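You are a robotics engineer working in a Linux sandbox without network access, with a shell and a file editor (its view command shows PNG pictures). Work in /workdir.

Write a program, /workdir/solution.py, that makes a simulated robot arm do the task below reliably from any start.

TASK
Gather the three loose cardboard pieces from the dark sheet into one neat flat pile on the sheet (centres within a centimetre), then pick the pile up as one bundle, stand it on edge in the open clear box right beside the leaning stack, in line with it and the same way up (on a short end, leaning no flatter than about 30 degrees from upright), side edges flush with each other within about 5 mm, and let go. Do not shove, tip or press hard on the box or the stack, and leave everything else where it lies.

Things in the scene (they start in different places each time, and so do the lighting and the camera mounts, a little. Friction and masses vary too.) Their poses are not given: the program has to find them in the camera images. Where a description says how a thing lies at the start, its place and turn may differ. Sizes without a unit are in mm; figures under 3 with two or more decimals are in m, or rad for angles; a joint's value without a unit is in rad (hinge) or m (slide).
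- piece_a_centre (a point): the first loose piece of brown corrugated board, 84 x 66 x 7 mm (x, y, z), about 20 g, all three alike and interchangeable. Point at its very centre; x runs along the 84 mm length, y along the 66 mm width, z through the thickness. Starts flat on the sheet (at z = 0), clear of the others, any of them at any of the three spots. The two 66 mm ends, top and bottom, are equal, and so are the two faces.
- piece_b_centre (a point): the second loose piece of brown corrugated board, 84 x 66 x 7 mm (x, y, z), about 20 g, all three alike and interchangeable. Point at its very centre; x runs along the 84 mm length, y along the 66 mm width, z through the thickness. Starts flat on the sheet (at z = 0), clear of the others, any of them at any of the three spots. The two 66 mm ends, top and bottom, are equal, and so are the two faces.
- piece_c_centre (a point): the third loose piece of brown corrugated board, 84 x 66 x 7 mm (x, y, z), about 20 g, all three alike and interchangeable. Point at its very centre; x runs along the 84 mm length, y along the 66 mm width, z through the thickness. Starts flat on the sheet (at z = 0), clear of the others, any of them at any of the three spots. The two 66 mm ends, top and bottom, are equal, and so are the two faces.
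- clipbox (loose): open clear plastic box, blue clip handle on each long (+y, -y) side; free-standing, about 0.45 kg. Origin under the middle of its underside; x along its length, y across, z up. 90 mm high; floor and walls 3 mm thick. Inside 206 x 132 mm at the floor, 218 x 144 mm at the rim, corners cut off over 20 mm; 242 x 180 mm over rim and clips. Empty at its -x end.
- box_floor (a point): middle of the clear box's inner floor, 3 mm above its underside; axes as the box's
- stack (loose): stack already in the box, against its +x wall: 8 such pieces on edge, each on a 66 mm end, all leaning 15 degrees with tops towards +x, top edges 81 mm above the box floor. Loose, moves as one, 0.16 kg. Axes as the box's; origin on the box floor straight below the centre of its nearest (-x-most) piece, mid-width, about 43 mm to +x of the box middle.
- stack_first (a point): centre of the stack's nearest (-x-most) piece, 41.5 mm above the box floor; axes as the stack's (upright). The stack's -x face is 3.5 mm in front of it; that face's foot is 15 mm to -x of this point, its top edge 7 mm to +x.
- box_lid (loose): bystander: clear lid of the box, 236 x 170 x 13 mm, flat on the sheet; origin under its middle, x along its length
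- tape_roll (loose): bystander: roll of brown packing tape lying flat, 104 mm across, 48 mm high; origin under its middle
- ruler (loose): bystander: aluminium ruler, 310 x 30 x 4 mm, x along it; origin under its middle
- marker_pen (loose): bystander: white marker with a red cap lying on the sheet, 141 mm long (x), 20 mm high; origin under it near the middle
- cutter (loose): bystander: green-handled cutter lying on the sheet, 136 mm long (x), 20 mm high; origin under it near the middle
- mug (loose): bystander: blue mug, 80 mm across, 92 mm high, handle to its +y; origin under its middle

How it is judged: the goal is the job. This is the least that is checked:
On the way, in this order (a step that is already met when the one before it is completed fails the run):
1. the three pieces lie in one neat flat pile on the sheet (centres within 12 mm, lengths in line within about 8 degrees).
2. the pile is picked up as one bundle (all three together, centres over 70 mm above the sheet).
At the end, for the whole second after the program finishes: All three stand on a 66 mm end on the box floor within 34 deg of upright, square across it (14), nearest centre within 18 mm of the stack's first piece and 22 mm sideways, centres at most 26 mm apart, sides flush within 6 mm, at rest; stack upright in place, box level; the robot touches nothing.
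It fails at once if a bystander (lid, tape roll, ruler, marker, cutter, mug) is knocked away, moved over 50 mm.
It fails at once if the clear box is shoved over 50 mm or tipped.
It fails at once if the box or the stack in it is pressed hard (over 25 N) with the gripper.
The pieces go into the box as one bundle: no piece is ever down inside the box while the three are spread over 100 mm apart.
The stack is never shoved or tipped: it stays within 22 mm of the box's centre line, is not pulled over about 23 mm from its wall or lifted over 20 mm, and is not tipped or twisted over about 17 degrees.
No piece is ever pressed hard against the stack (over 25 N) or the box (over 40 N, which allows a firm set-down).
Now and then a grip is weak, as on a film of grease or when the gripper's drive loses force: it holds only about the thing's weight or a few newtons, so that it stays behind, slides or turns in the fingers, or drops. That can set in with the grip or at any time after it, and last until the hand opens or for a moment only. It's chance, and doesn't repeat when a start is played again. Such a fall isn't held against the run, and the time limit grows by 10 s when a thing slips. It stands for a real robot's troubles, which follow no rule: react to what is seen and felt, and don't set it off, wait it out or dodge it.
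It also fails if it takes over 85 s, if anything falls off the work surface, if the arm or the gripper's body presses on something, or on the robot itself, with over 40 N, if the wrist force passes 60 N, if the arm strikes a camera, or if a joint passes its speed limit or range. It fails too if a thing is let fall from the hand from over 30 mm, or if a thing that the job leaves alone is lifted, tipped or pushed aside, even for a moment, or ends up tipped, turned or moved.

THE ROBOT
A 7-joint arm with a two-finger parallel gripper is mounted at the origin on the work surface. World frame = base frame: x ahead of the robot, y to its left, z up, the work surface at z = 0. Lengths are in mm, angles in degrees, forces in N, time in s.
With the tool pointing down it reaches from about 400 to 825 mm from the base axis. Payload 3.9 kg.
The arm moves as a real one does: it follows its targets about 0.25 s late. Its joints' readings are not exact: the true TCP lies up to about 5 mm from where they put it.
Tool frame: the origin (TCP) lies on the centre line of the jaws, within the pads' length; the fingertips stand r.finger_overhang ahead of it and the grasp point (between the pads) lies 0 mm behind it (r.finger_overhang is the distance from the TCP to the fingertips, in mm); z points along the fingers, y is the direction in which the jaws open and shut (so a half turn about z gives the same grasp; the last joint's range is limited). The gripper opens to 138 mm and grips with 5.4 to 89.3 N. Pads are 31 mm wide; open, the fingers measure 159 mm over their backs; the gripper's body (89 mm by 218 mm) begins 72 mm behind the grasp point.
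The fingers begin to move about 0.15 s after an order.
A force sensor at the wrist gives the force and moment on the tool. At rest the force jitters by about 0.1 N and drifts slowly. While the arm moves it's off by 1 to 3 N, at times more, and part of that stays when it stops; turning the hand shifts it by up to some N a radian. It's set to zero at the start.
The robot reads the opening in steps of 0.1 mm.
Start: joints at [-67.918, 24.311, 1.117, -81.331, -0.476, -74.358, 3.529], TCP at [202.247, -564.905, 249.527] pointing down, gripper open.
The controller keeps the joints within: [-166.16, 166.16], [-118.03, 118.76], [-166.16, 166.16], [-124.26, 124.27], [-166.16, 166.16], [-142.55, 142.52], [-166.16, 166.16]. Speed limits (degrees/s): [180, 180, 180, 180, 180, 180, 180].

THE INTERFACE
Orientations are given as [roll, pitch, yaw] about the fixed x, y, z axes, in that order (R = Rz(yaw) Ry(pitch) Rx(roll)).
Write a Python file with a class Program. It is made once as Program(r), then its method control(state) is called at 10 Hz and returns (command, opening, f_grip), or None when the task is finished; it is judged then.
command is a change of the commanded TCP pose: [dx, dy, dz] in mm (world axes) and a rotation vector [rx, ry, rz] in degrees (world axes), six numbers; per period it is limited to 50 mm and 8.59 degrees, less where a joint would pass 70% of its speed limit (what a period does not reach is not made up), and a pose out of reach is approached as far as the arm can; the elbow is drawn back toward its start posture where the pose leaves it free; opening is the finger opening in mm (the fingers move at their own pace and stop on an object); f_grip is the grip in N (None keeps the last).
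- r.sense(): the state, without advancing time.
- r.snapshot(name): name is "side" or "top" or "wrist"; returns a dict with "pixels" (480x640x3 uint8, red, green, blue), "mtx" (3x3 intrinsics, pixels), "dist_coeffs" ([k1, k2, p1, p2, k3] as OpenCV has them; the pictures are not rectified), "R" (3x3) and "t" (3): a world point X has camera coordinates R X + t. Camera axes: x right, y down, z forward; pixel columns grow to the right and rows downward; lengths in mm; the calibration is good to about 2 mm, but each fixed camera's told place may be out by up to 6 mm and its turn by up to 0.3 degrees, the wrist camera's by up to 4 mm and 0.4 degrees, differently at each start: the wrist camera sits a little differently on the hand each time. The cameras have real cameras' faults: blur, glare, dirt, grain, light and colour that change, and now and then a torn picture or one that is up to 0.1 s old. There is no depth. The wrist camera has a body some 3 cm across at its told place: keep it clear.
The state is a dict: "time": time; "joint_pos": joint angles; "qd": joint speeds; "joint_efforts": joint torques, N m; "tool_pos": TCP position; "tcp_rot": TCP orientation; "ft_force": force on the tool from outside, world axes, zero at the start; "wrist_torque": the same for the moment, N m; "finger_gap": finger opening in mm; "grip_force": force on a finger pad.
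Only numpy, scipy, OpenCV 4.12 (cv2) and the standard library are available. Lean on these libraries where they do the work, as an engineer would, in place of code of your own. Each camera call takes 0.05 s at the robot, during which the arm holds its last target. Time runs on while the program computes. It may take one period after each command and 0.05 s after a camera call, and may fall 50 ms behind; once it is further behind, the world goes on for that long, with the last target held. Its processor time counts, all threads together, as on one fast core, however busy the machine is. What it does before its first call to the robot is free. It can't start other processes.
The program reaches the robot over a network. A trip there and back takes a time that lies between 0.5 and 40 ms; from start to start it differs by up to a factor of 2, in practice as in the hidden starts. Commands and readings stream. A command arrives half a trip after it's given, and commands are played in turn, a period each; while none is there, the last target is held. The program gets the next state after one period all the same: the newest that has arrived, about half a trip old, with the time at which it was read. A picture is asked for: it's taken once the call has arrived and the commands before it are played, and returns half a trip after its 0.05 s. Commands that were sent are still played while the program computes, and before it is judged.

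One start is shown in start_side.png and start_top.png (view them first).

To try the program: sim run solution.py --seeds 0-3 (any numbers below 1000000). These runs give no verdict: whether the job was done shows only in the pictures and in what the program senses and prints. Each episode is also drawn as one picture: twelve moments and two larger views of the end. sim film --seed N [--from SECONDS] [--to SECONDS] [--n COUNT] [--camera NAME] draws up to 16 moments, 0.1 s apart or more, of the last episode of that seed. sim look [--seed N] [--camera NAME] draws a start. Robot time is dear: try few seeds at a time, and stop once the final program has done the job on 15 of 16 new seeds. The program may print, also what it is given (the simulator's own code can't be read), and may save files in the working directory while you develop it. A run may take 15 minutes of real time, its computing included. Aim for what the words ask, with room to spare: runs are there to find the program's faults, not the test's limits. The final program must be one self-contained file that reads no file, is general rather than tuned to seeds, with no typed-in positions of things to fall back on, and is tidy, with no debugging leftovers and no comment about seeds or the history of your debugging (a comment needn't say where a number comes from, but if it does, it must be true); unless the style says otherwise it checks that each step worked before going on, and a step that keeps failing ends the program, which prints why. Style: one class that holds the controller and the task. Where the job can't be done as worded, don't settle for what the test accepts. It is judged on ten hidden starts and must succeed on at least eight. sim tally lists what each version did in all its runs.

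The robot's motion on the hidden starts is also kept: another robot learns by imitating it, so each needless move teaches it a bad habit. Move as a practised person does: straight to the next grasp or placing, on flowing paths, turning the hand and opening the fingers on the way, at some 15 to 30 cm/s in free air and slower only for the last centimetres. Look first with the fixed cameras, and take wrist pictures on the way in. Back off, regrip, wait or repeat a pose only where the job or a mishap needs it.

View /workdir/start_side.png

View /workdir/start_top.png

```bash
cd /workdir; ls -la; sim --help; nproc; python3 -c "import cv2,scipy,numpy;print(cv2.__version__,scipy.__version__,numpy.__version__)"
```

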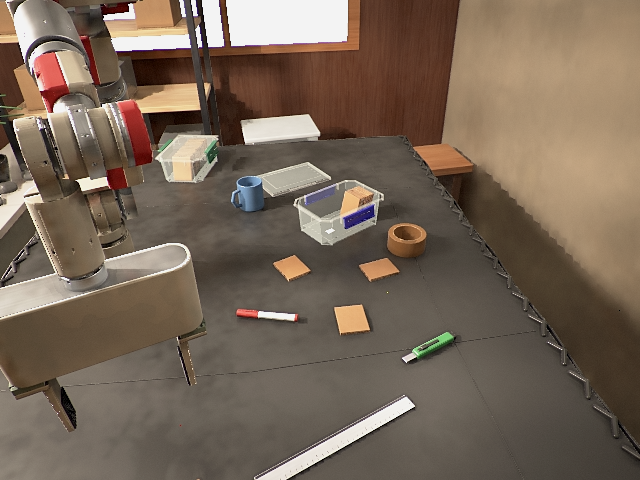

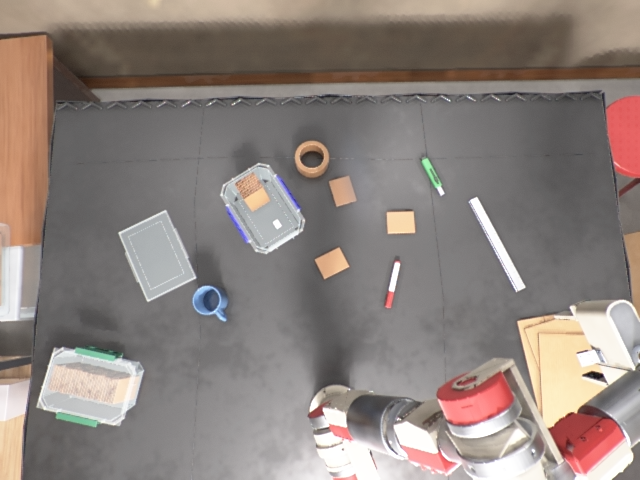

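```text
total 772
drwxr-xr-x  3 agent agent   4096 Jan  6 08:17 .
drwxr-xr-x 23 root  root    4096 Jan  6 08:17 ..
drwxr-xr-x  2 agent agent   4096 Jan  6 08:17 pics
-rw-r--r--  1 agent agent 410769 Jan  1  1970 start_side.png
-rw-r--r--  1 agent agent 363212 Jan  1  1970 start_top.png
usage: sim [-h] {run,look,film,tally} ...

positional arguments:
  {run,look,film,tally}

options:
  -h, --help            show this help message and exit
4
4.12.0 1.16.1 2.3.5
```

```bash
cd /workdir; for c in run look film tally; do sim $c --help; done; ls pics; sim tally
```

```text
usage: sim run [-h] [--seeds SEEDS] [--film] program

positional arguments:
  program

options:
  -h, --help     show this help message and exit
  --seeds SEEDS
  --film
usage: sim look [-h] [--seed SEED] [--camera CAMERA]

options:
  -h, --help       show this help message and exit
  --seed SEED
  --camera CAMERA
usage: sim film [-h] [--seed SEED] [--from START] [--to STOP] [--n N]
                [--camera CAMERA]

options:
  -h, --help       show this help message and exit
  --seed SEED
  --from START
  --to STOP
  --n N
  --camera CAMERA
usage: sim tally [-h] [program]

positional arguments:
  program

options:
  -h, --help  show this help message and exit
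no runs yet
```

```bash
cd /workdir; for s in 0 1 2 3 4 5; do sim look --seed $s --camera top; done; sim look --seed 0 --camera wrist; sim look --seed 0; ls -la pics
```

```text
picture: /workdir/pics/look_1.png
picture: /workdir/pics/look_2.png
picture: /workdir/pics/look_3.png
picture: /workdir/pics/look_4.png
picture: /workdir/pics/look_5.png
picture: /workdir/pics/look_6.png
picture: /workdir/pics/look_7.png
picture: /workdir/pics/look_8.png
total 3180
drwxr-xr-x 2 agent agent   4096 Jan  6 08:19 .
drwxr-xr-x 3 agent agent   4096 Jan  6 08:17 ..
-rw-r--r-- 1 agent agent 362028 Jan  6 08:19 look_1.png
-rw-r--r-- 1 agent agent 363282 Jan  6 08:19 look_2.png
-rw-r--r-- 1 agent agent 570337 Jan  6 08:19 look_3.png
-rw-r--r-- 1 agent agent 428225 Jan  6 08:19 look_4.png
-rw-r--r-- 1 agent agent 362913 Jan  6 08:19 look_5.png
-rw-r--r-- 1 agent agent 345994 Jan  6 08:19 look_6.png
-rw-r--r-- 1 agent agent 361942 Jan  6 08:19 look_7.png
-rw-r--r-- 1 agent agent 435738 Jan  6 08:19 look_8.png
```

```bash
cd /workdir; python3 -c "
import cv2,numpy as np
im=[cv2.imread(f'pics/look_{i}.png') for i in range(1,9)]
print([i.shape for i in im])
cv2.imwrite('m.png',np.vstack([np.hstack(im[0:3]),np.hstack(im[3:6])]))
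cv2.imwrite('m2.png',np.hstack(im[6:8]))"
```

View /workdir/m.png

View /workdir/m2.png

```text
[(480, 640, 3), (480, 640, 3), (480, 640, 3), (480, 640, 3), (480, 640, 3), (480, 640, 3), (480, 640, 3), (480, 640, 3)]
```

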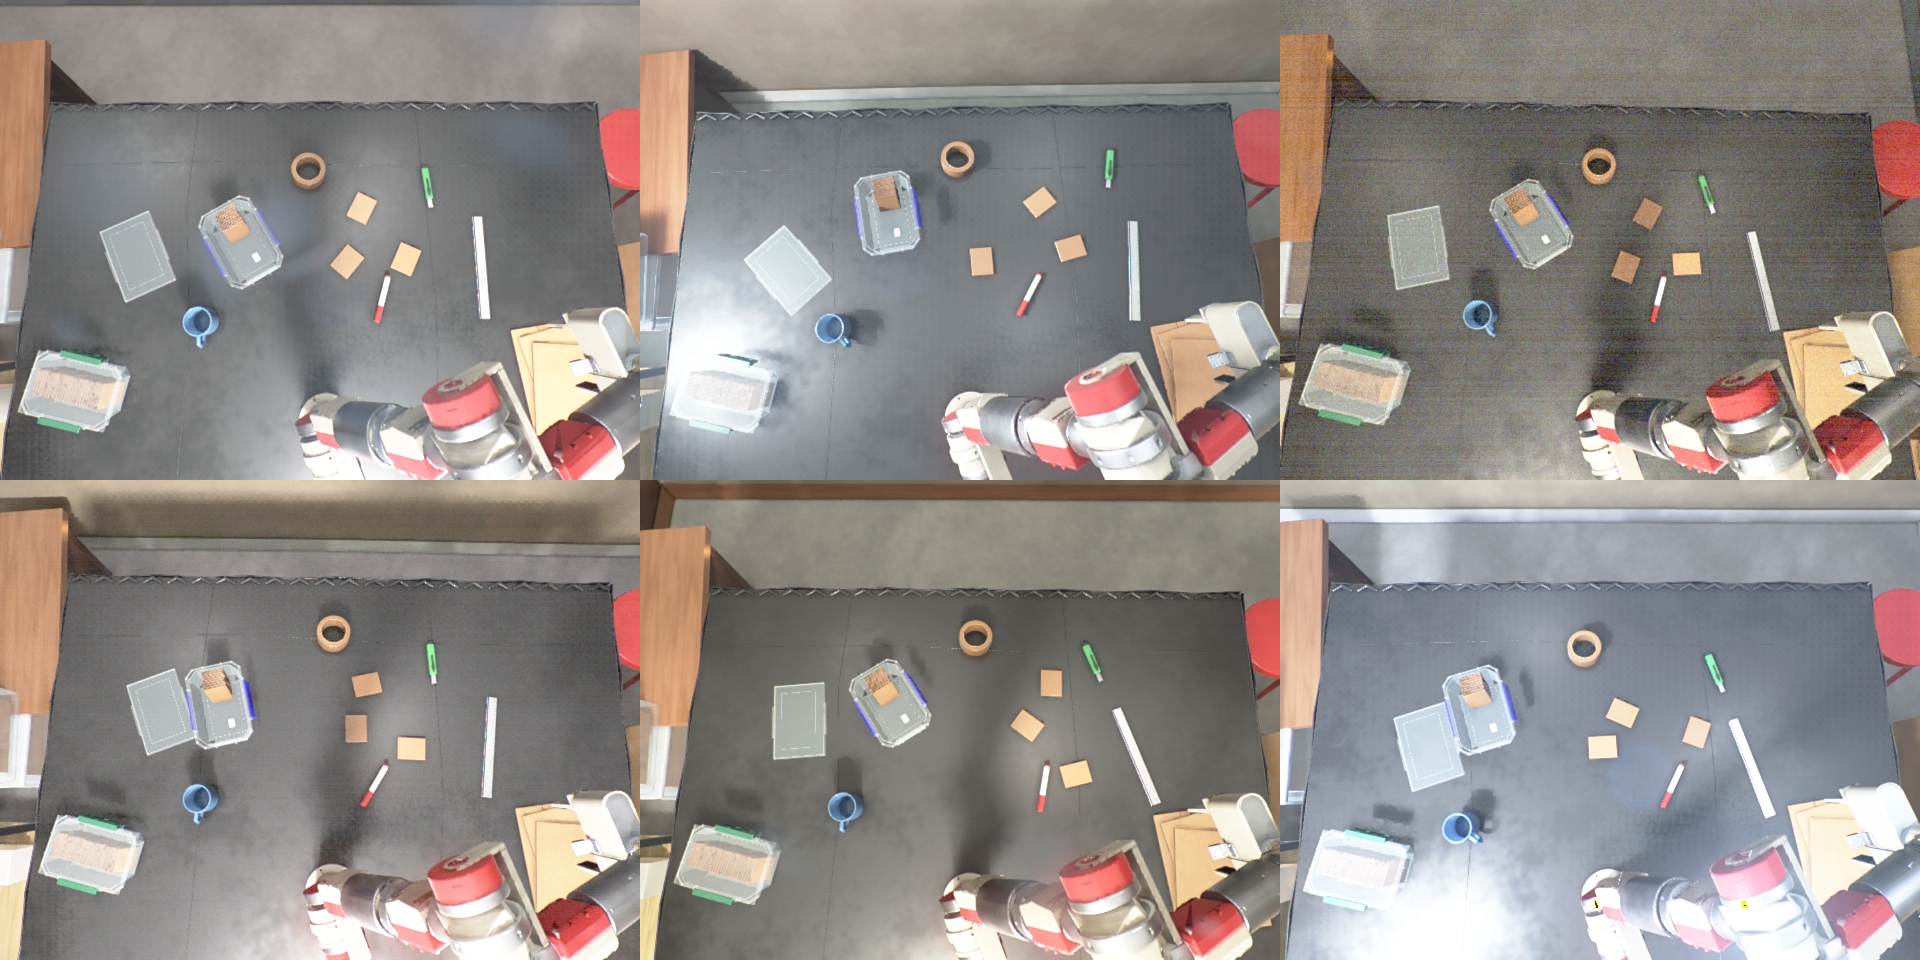

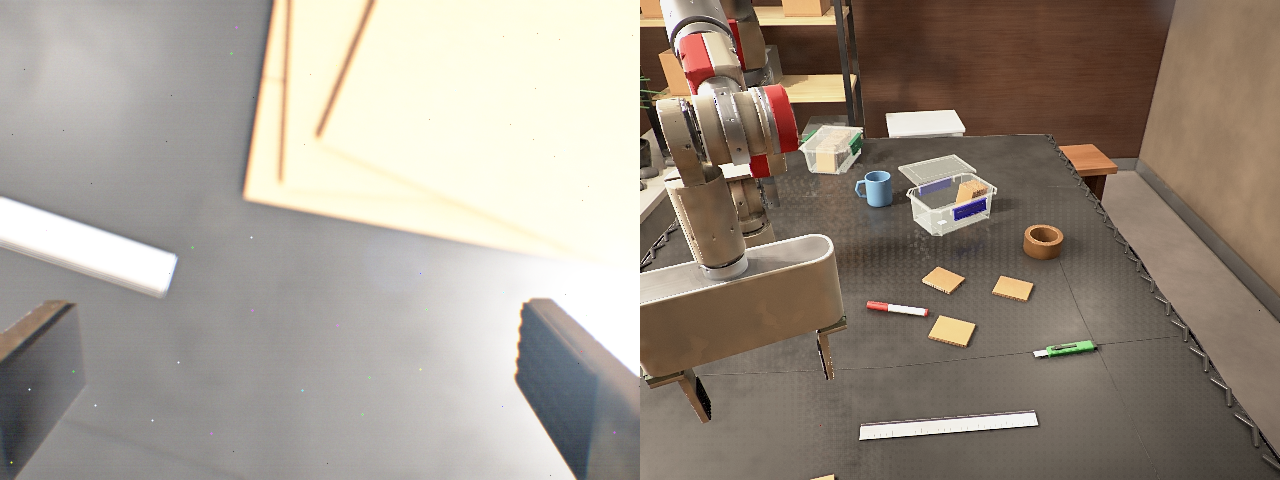

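```bash
cd /workdir; mkdir -p dev data; cat > dev/p0.py <<'E'
import numpy as np, pickle, time, os
class Program:
    def __init__(s,r):
        s.r=r
    def control(s,st):
        r=s.r
        d={n:r.snapshot(n) for n in('top','side','wrist')}
        d['top2']=r.snapshot('top')
        d['st']=st
        n=len([f for f in os.listdir('/workdir/data') if f.startswith('s')])
        pickle.dump(d,open(f'/workdir/data/s{n}.pkl','wb'))
        if n==0:
            print(st,[a for a in dir(r) if a[0]!='_'],r.finger_overhang)
        np.set_printoptions(precision=3,suppress=True)
        for k in('top','side','wrist'):
            c=d[k];R=np.array(c['R']);t=np.array(c['t'])
            if n<2:print(k,c.keys(),c['mtx'],c['dist_coeffs'],R,-R.T@t)
        return None
E
time sim run dev/p0.py --seeds 0-7
```

```text
seed 0: ran (1.52 s)
  peaks (forces smoothed over 0.04 s; joint_speed as a share of its limit): {'wrist_N': 0.26, 'joint_speed': 0.0}
  printed:
    top dict_keys(['pixels', 'mtx', 'dist_coeffs', 'R', 't']) [[393.54   0.   316.42]
     [  0.   393.06 242.01]
     [  0.     0.     1.  ]] [-0.052  0.064  0.001  0.    -0.023] [[-0.007 -1.     0.002]
     [-0.983  0.007 -0.182]
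     [ 0.182 -0.003 -0.983]] [ 300.913   29.191 1180.829]
    side dict_keys(['pixels', 'mtx', 'dist_coeffs', 'R', 't']) [[461.06    0.    322.1  ]
     [  0.    460.913 239.187]
     [  0.      0.      1.   ]] [ 0.008 -0.05  -0.    -0.     0.033] [[ 0.995 -0.101  0.008]
     [-0.05  -0.551 -0.833]
     [ 0.089  0.828 -0.553]] [ 404.241 -966.771  722.016]
    wrist dict_keys(['pixels', 'mtx', 'dist_coeffs', 'R', 't']) [[601.4   0.  327.4]
     [  0.  601.4 242.9]
     [  0.    0.    1. ]] [0.032 0.    0.    0.    0.   ] [[-0.94  -0.342 -0.007]
     [-0.331  0.904  0.273]
     [-0.087  0.258 -0.962]] [ 222.269 -639.941  412.55 ]
seed 1: ran (1.52 s)
  peaks (forces smoothed over 0.04 s; joint_speed as a share of its limit): {'wrist_N': 0.26, 'joint_speed': 0.0}
seed 2: ran (1.52 s)
  peaks (forces smoothed over 0.04 s; joint_speed as a share of its limit): {'wrist_N': 0.26, 'joint_speed': 0.0}
seed 3: ran (1.52 s)
  peaks (forces smoothed over 0.04 s; joint_speed as a share of its limit): {'wrist_N': 0.26, 'joint_speed': 0.0}
  printed:
    {'time': 0.0, 'joint_pos': array([-67.91730929,  24.31359713,   1.48967111, -81.82016883,
            -0.1880868 , -74.14786752,   3.54638856]), 'qd': array([ 0.02420191, -0.03673084, -0.0085489 , -0.09175679,  0.03776587,
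           -0.0236448 ,  0.01236783]), 'joint_efforts': array([ 2.85516639e-04, -4.21109339e+01, -1.59465152e+00,  1.21475854e+01,
           -9.02742194e-01, -9.34060920e-02,  1.71164210e-02]), 'tool_pos': array([ 206.17410461, -561.01555762,  245.73761795]), 'tcp_rot': array([-179.58516471,    0.30011745,  -70.05173572]), 'ft_force': array([0., 0., 0.]), 'wrist_torque': array([-0.00365345, -0.00507895, -0.0077666 ]), 'grip_force': 0.0, 'finger_gap': 137.64000000000001} ['PlanningError', 'finger_overhang', 'sense', 'snapshot'] 11.0
    top dict_keys(['pixels', 'mtx', 'dist_coeffs', 'R', 't']) [[393.54   0.   316.42]
     [  0.   393.06 242.01]
     [  0.     0.     1.  ]] [-0.052  0.064  0.001  0.    -0.023] [[ 0.023 -1.    -0.007]
     [-0.988 -0.022 -0.156]
     [ 0.156  0.01  -0.988]] [ 307.866   39.921 1208.108]
    side dict_keys(['pixels', 'mtx', 'dist_coeffs', 'R', 't']) [[461.06    0.    322.1  ]
     [  0.    460.913 239.187]
     [  0.      0.      1.   ]] [ 0.008 -0.05  -0.    -0.     0.033] [[ 0.994 -0.111  0.009]
     [-0.054 -0.557 -0.829]
     [ 0.097  0.823 -0.559]] [ 383.788 -942.917  722.712]
    wrist dict_keys(['pixels', 'mtx', 'dist_coeffs', 'R', 't']) [[601.4   0.  327.4]
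     [  0.  601.4 242.9]
     [  0.    0.    1. ]] [0.032 0.    0.    0.    0.   ] [[-0.94  -0.342 -0.007]
     [-0.331  0.904  0.273]
     [-0.087  0.258 -0.962]] [ 222.282 -639.944  412.553]
seed 4: ran (1.52 s)
  peaks (forces smoothed over 0.04 s; joint_speed as a share of its limit): {'wrist_N': 0.26, 'joint_speed': 0.0}
seed 5: ran (1.52 s)
  peaks (forces smoothed over 0.04 s; joint_speed as a share of its limit): {'wrist_N': 0.26, 'joint_speed': 0.0}
seed 6: ran (1.52 s)
  peaks (forces smoothed over 0.04 s; joint_speed as a share of its limit): {'wrist_N': 0.26, 'joint_speed': 0.0}
seed 7: ran (1.52 s)
  peaks (forces smoothed over 0.04 s; joint_speed as a share of its limit): {'wrist_N': 0.26, 'joint_speed': 0.0}
8 run

real	0m14.648s
user	0m0.024s
sys	0m0.013s
```

```bash
cd /workdir; ls data; python3 -c "
import pickle,glob,numpy as np
from scipy.spatial.transform import Rotation as Ro
np.set_printoptions(precision=3,suppress=True)
for f in sorted(glob.glob('data/s*.pkl')):
    d=pickle.load(open(f,'rb'));st=d['st'];c=d['wrist']
    T=Ro.from_euler('xyz',st['tcp_rot'],degrees=True).as_matrix()
    print(f,st['tool_pos'],st['joint_pos'],T.T@(-c['R'].T@c['t']-st['tool_pos']))
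print(T.T@c['R'].T)
"
```

```text
s0.pkl
s1.pkl
s2.pkl
s3.pkl
s4.pkl
s5.pkl
s6.pkl
s7.pkl
data/s0.pkl [ 206.174 -561.016  245.738] [-67.917  24.314   1.49  -81.82   -0.188 -74.148   3.546] [  78.814   10.575 -167.311]
data/s1.pkl [ 206.173 -561.015  245.738] [-67.917  24.314   1.49  -81.82   -0.188 -74.148   3.546] [  78.807   10.587 -167.308]
data/s2.pkl [ 206.175 -561.016  245.738] [-67.917  24.314   1.49  -81.82   -0.188 -74.148   3.546] [  78.807   10.589 -167.305]
data/s3.pkl [ 206.173 -561.016  245.737] [-67.917  24.314   1.49  -81.82   -0.188 -74.148   3.546] [  78.806   10.585 -167.307]
data/s4.pkl [ 206.174 -561.016  245.738] [-67.917  24.314   1.49  -81.82   -0.188 -74.148   3.546] [  78.805   10.584 -167.306]
data/s5.pkl [ 206.173 -561.014  245.738] [-67.917  24.314   1.49  -81.82   -0.188 -74.148   3.546] [  78.809   10.589 -167.307]
data/s6.pkl [ 206.172 -561.017  245.738] [-67.917  24.314   1.49  -81.82   -0.188 -74.148   3.546] [  78.813   10.572 -167.309]
data/s7.pkl [ 206.172 -561.014  245.736] [-67.917  24.314   1.49  -81.82   -0.188 -74.148   3.546] [  78.807   10.581 -167.305]
[[ 0.001 -0.964 -0.268]
 [ 1.     0.001  0.001]
 [-0.    -0.268  0.964]]
```

```bash
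cd /workdir; cat > dev/u.py <<'E'
import pickle,glob,numpy as np,cv2
from scipy.spatial.transform import Rotation as Ro
np.set_printoptions(precision=2,suppress=True,linewidth=170)
def proj(c,P):
    P=np.asarray(P,float);X=P.reshape(-1,3)@c['R'].T+c['t']
    return cv2.projectPoints(X,np.zeros(3),np.zeros(3),c['mtx'],np.array(c['dist_coeffs'],float))[0].reshape(P.shape[:-1]+(2,))
def rect(c,z,x0,x1,y0,y1,s):
    X,Y=np.meshgrid(np.arange(x1,x0,-s),np.arange(y1,y0,-s),indexing='ij')
    uv=proj(c,np.dstack([X,Y,X*0+z])).astype(np.float32)
    return cv2.remap(c['pixels'],uv[...,0],uv[...,1],cv2.INTER_CUBIC)[...,::-1]
def sheet(ims,n,f):
    ims=list(ims)
    while len(ims)%n: ims.append(ims[0]*0)
    cv2.imwrite(f,np.vstack([np.hstack(ims[i:i+n]) for i in range(0,len(ims),n)]))
E
python3 -c "
from dev.u import *
D=[pickle.load(open(f'data/s{i}.pkl','rb')) for i in range(8)]
sheet([rect(d[k],7,300,900,-450,550,2) for k in ('top','side') for d in D],4,'m.png')
"
```

View /workdir/m.png

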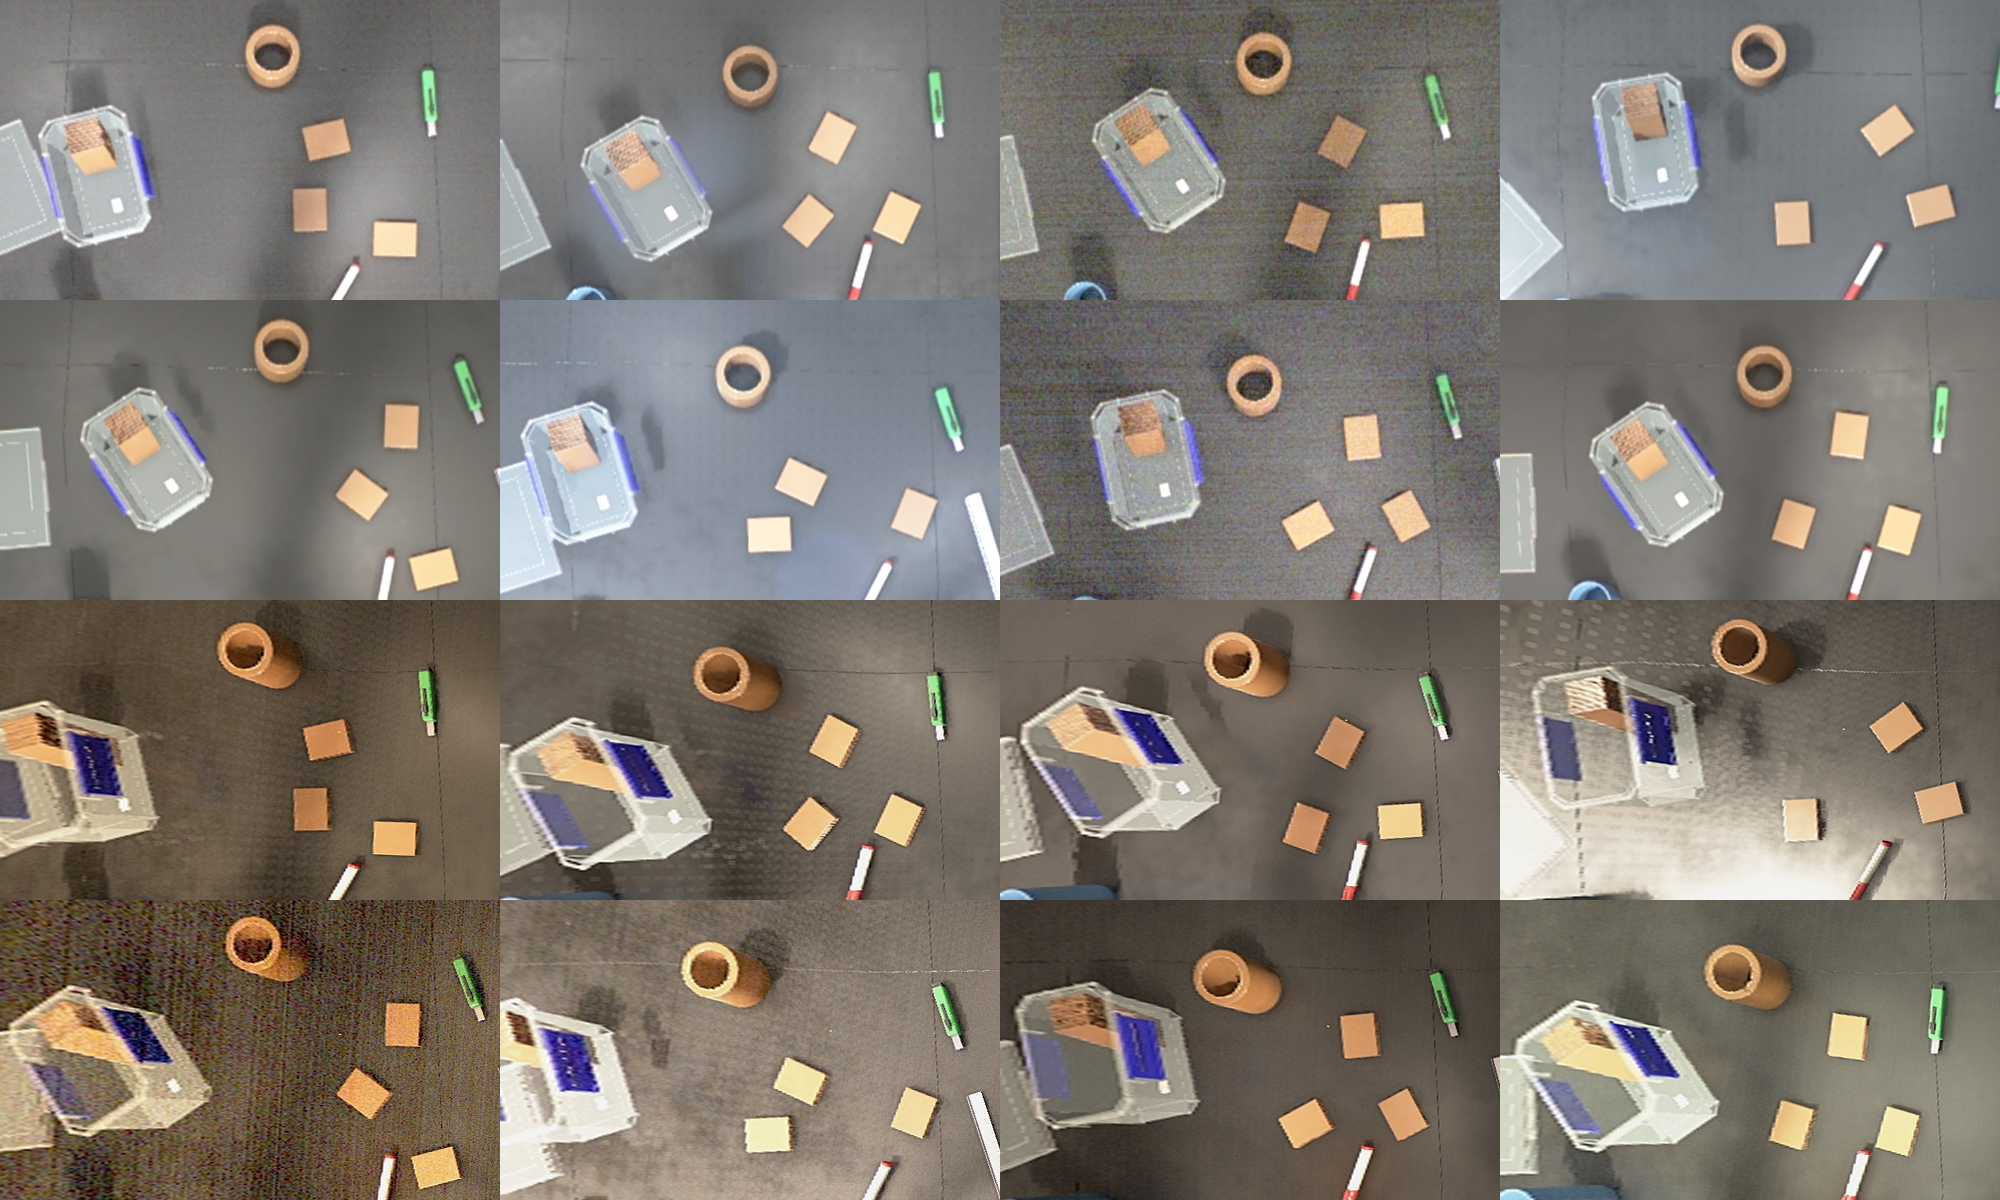

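```bash
cd /workdir; cat > dev/p1.py <<'E'
import numpy as np, pickle, cv2
from scipy.spatial.transform import Rotation as Ro
def proj(c,P):
    P=np.asarray(P,float);X=P.reshape(-1,3)@c['R'].T+c['t']
    return cv2.projectPoints(X,np.zeros(3),np.zeros(3),c['mtx'],np.array(c['dist_coeffs'],float))[0].reshape(P.shape[:-1]+(2,))
def rot(q): return Ro.from_euler('xyz',[180,q[4],q[3]],degrees=True)
class Program:
    def __init__(s,r):
        s.r=r;s.log=[];s.pics=[];s.g=s.run();s.op=100;s.f=20;s.q=None
    def snap(s,tag,n='wrist'):
        c=s.r.snapshot(n);c['tag']=tag;c['st']=s.r.sense();c['st0']=s.st;s.pics.append(c);return c
    def control(s,st):
        s.st=st
        if s.q is None:
            s.q=np.r_[st['tool_pos'],st['tcp_rot'][2],0];s.p=st['tool_pos'].copy();s.R=Ro.from_euler('xyz',st['tcp_rot'],degrees=True)
        try: next(s.g)
        except StopIteration:
            pickle.dump((s.log,s.pics),open('/workdir/data/p1.pkl','wb'));return None
        R=rot(s.q);cmd=np.r_[s.q[:3]-s.p,(R*s.R.inv()).as_rotvec(degrees=True)];s.p=s.q[:3].copy();s.R=R
        s.log.append((st,s.q.copy(),s.op))
        return cmd,s.op,s.f
    def go(s,q,T,pic=None):
        q0=s.q.copy();n=int(T*10)
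        for i in range(1,n+1):
            s.q=q0+(np.array(q)-q0)*(1-np.cos(np.pi*i/n))/2
            yield
            if pic and i>n/2 and i%2==0:s.snap(pic)
    def wait(s,n):
        for i in range(n):yield
    def touch(s):
        f0=s.st['ft_force'][2]
        for i in range(60):
            s.q[2]-=.7;yield
            if s.st['ft_force'][2]-f0>4:break
        z=s.st['tool_pos'][2];print('touch',s.st['time'],z,s.q[2]);yield from s.wait(5)
        return z
    def run(s):
        c=s.snap('top','top')
        X,Y=np.meshgrid(np.arange(350,800,2.),np.arange(-400,100,2.))
        uv=proj(c,np.dstack([X,Y,X*0+7])).astype(np.float32)
        im=cv2.GaussianBlur(cv2.remap(c['pixels'],uv[...,0],uv[...,1],1),(0,0),1).astype(int)
        P=[]
        for k in cv2.findContours(((im[...,0]-im[...,2])>35).astype(np.uint8),0,1)[0]:
            (u,v),(w,h),a=cv2.minAreaRect(k)
            if 36<max(w,h)<48 and 28<min(w,h)<38:P.append([350+2*u,-400+2*v,((a if w>h else a+90)+90)%180-90])
        P.sort(key=lambda p:p[1]);print(P)
        A,C,B=P if P[1][0]<P[2][0] else (P[0],P[2],P[1])
        yield from s.go([*A[:2],120,A[2],0],2.5,'in')
        yield from s.wait(6);s.snap('A120')
        yield from s.go([*A[:2],60,A[2],0],.6);yield from s.wait(6);s.snap('A60')
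        s.op=90
        yield from s.go([*A[:2],22,A[2],0],.6);yield from s.wait(4)
        z=yield from s.touch()
        s.snap('Atouch')
        yield from s.go([*A[:2],z+2,A[2],0],.2);yield from s.wait(3)
        s.op=50;yield from s.wait(10);s.snap('Agrip')
        yield from s.go([*A[:2],70,A[2],0],.6)
        yield from s.go([*B[:2],70,B[2],0],1.6,'toB');yield from s.wait(5);s.snap('B70')
        yield from s.go([*B[:2],z+10,B[2],0],.8);yield from s.wait(4);s.snap('Bdown')
        s.op=90;yield from s.wait(6);s.snap('Bopen')
        yield from s.go([*B[:2],z+2,B[2],0],.3);yield from s.wait(3)
        s.op=50;yield from s.wait(8)
        yield from s.go([*B[:2],70,B[2],0],.6)
        yield from s.go([*C[:2],70,C[2],0],1.6,'toC');yield from s.wait(5);s.snap('C70')
        yield from s.go([*C[:2],z+10,C[2],0],.8);yield from s.wait(4)
        s.op=90;yield from s.wait(6);s.snap('Copen')
        u=np.array([np.cos(np.radians(C[2])),np.sin(np.radians(C[2]))])
        G=C[:2]+18*u
        yield from s.go([*G,z+22,C[2],45],1.2);yield from s.wait(5);s.snap('tilt');s.snap('tilt','side')
        z2=yield from s.touch()
        yield from s.go([*G,z2+2,C[2],45],.2);yield from s.wait(3)
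        s.op=50;yield from s.wait(8);s.snap('grip3')
        yield from s.go([*G,130,C[2],45],.8);yield from s.wait(3);s.snap('lift3')
        yield from s.go([565,285,200,28,-30],2.4,'toBox');yield from s.wait(6);s.snap('box');s.snap('box','side');s.snap('box','top')
        yield from s.go([565,285,150,28,-30],.6);yield from s.wait(6);s.snap('box150')
E
sim run dev/p1.py --seeds 0; ls pics
```

```text
seed 0: ran (35.59 s)
  peaks (forces smoothed over 0.04 s; joint_speed as a share of its limit): {'wrist_N': 12.95, 'joint_speed': 0.36}
  printed:
    [[465.89927673339844, -243.524658203125, -24.904762268066406], [625.0, -113.99996948242188, -26.565048217773438], [459.3413543701172, -65.59658813476562, -40.23635482788086]]
    touch 8.1417 11.798081017131281 5.900000000000014
    touch 26.475 18.03173992142077 11.398081017131297
seed 0 drawn, picture: /workdir/pics/film_9_0.png
1 run
film_9_0.png
look_1.png
look_2.png
look_3.png
look_4.png
look_5.png
look_6.png
look_7.png
look_8.png
```

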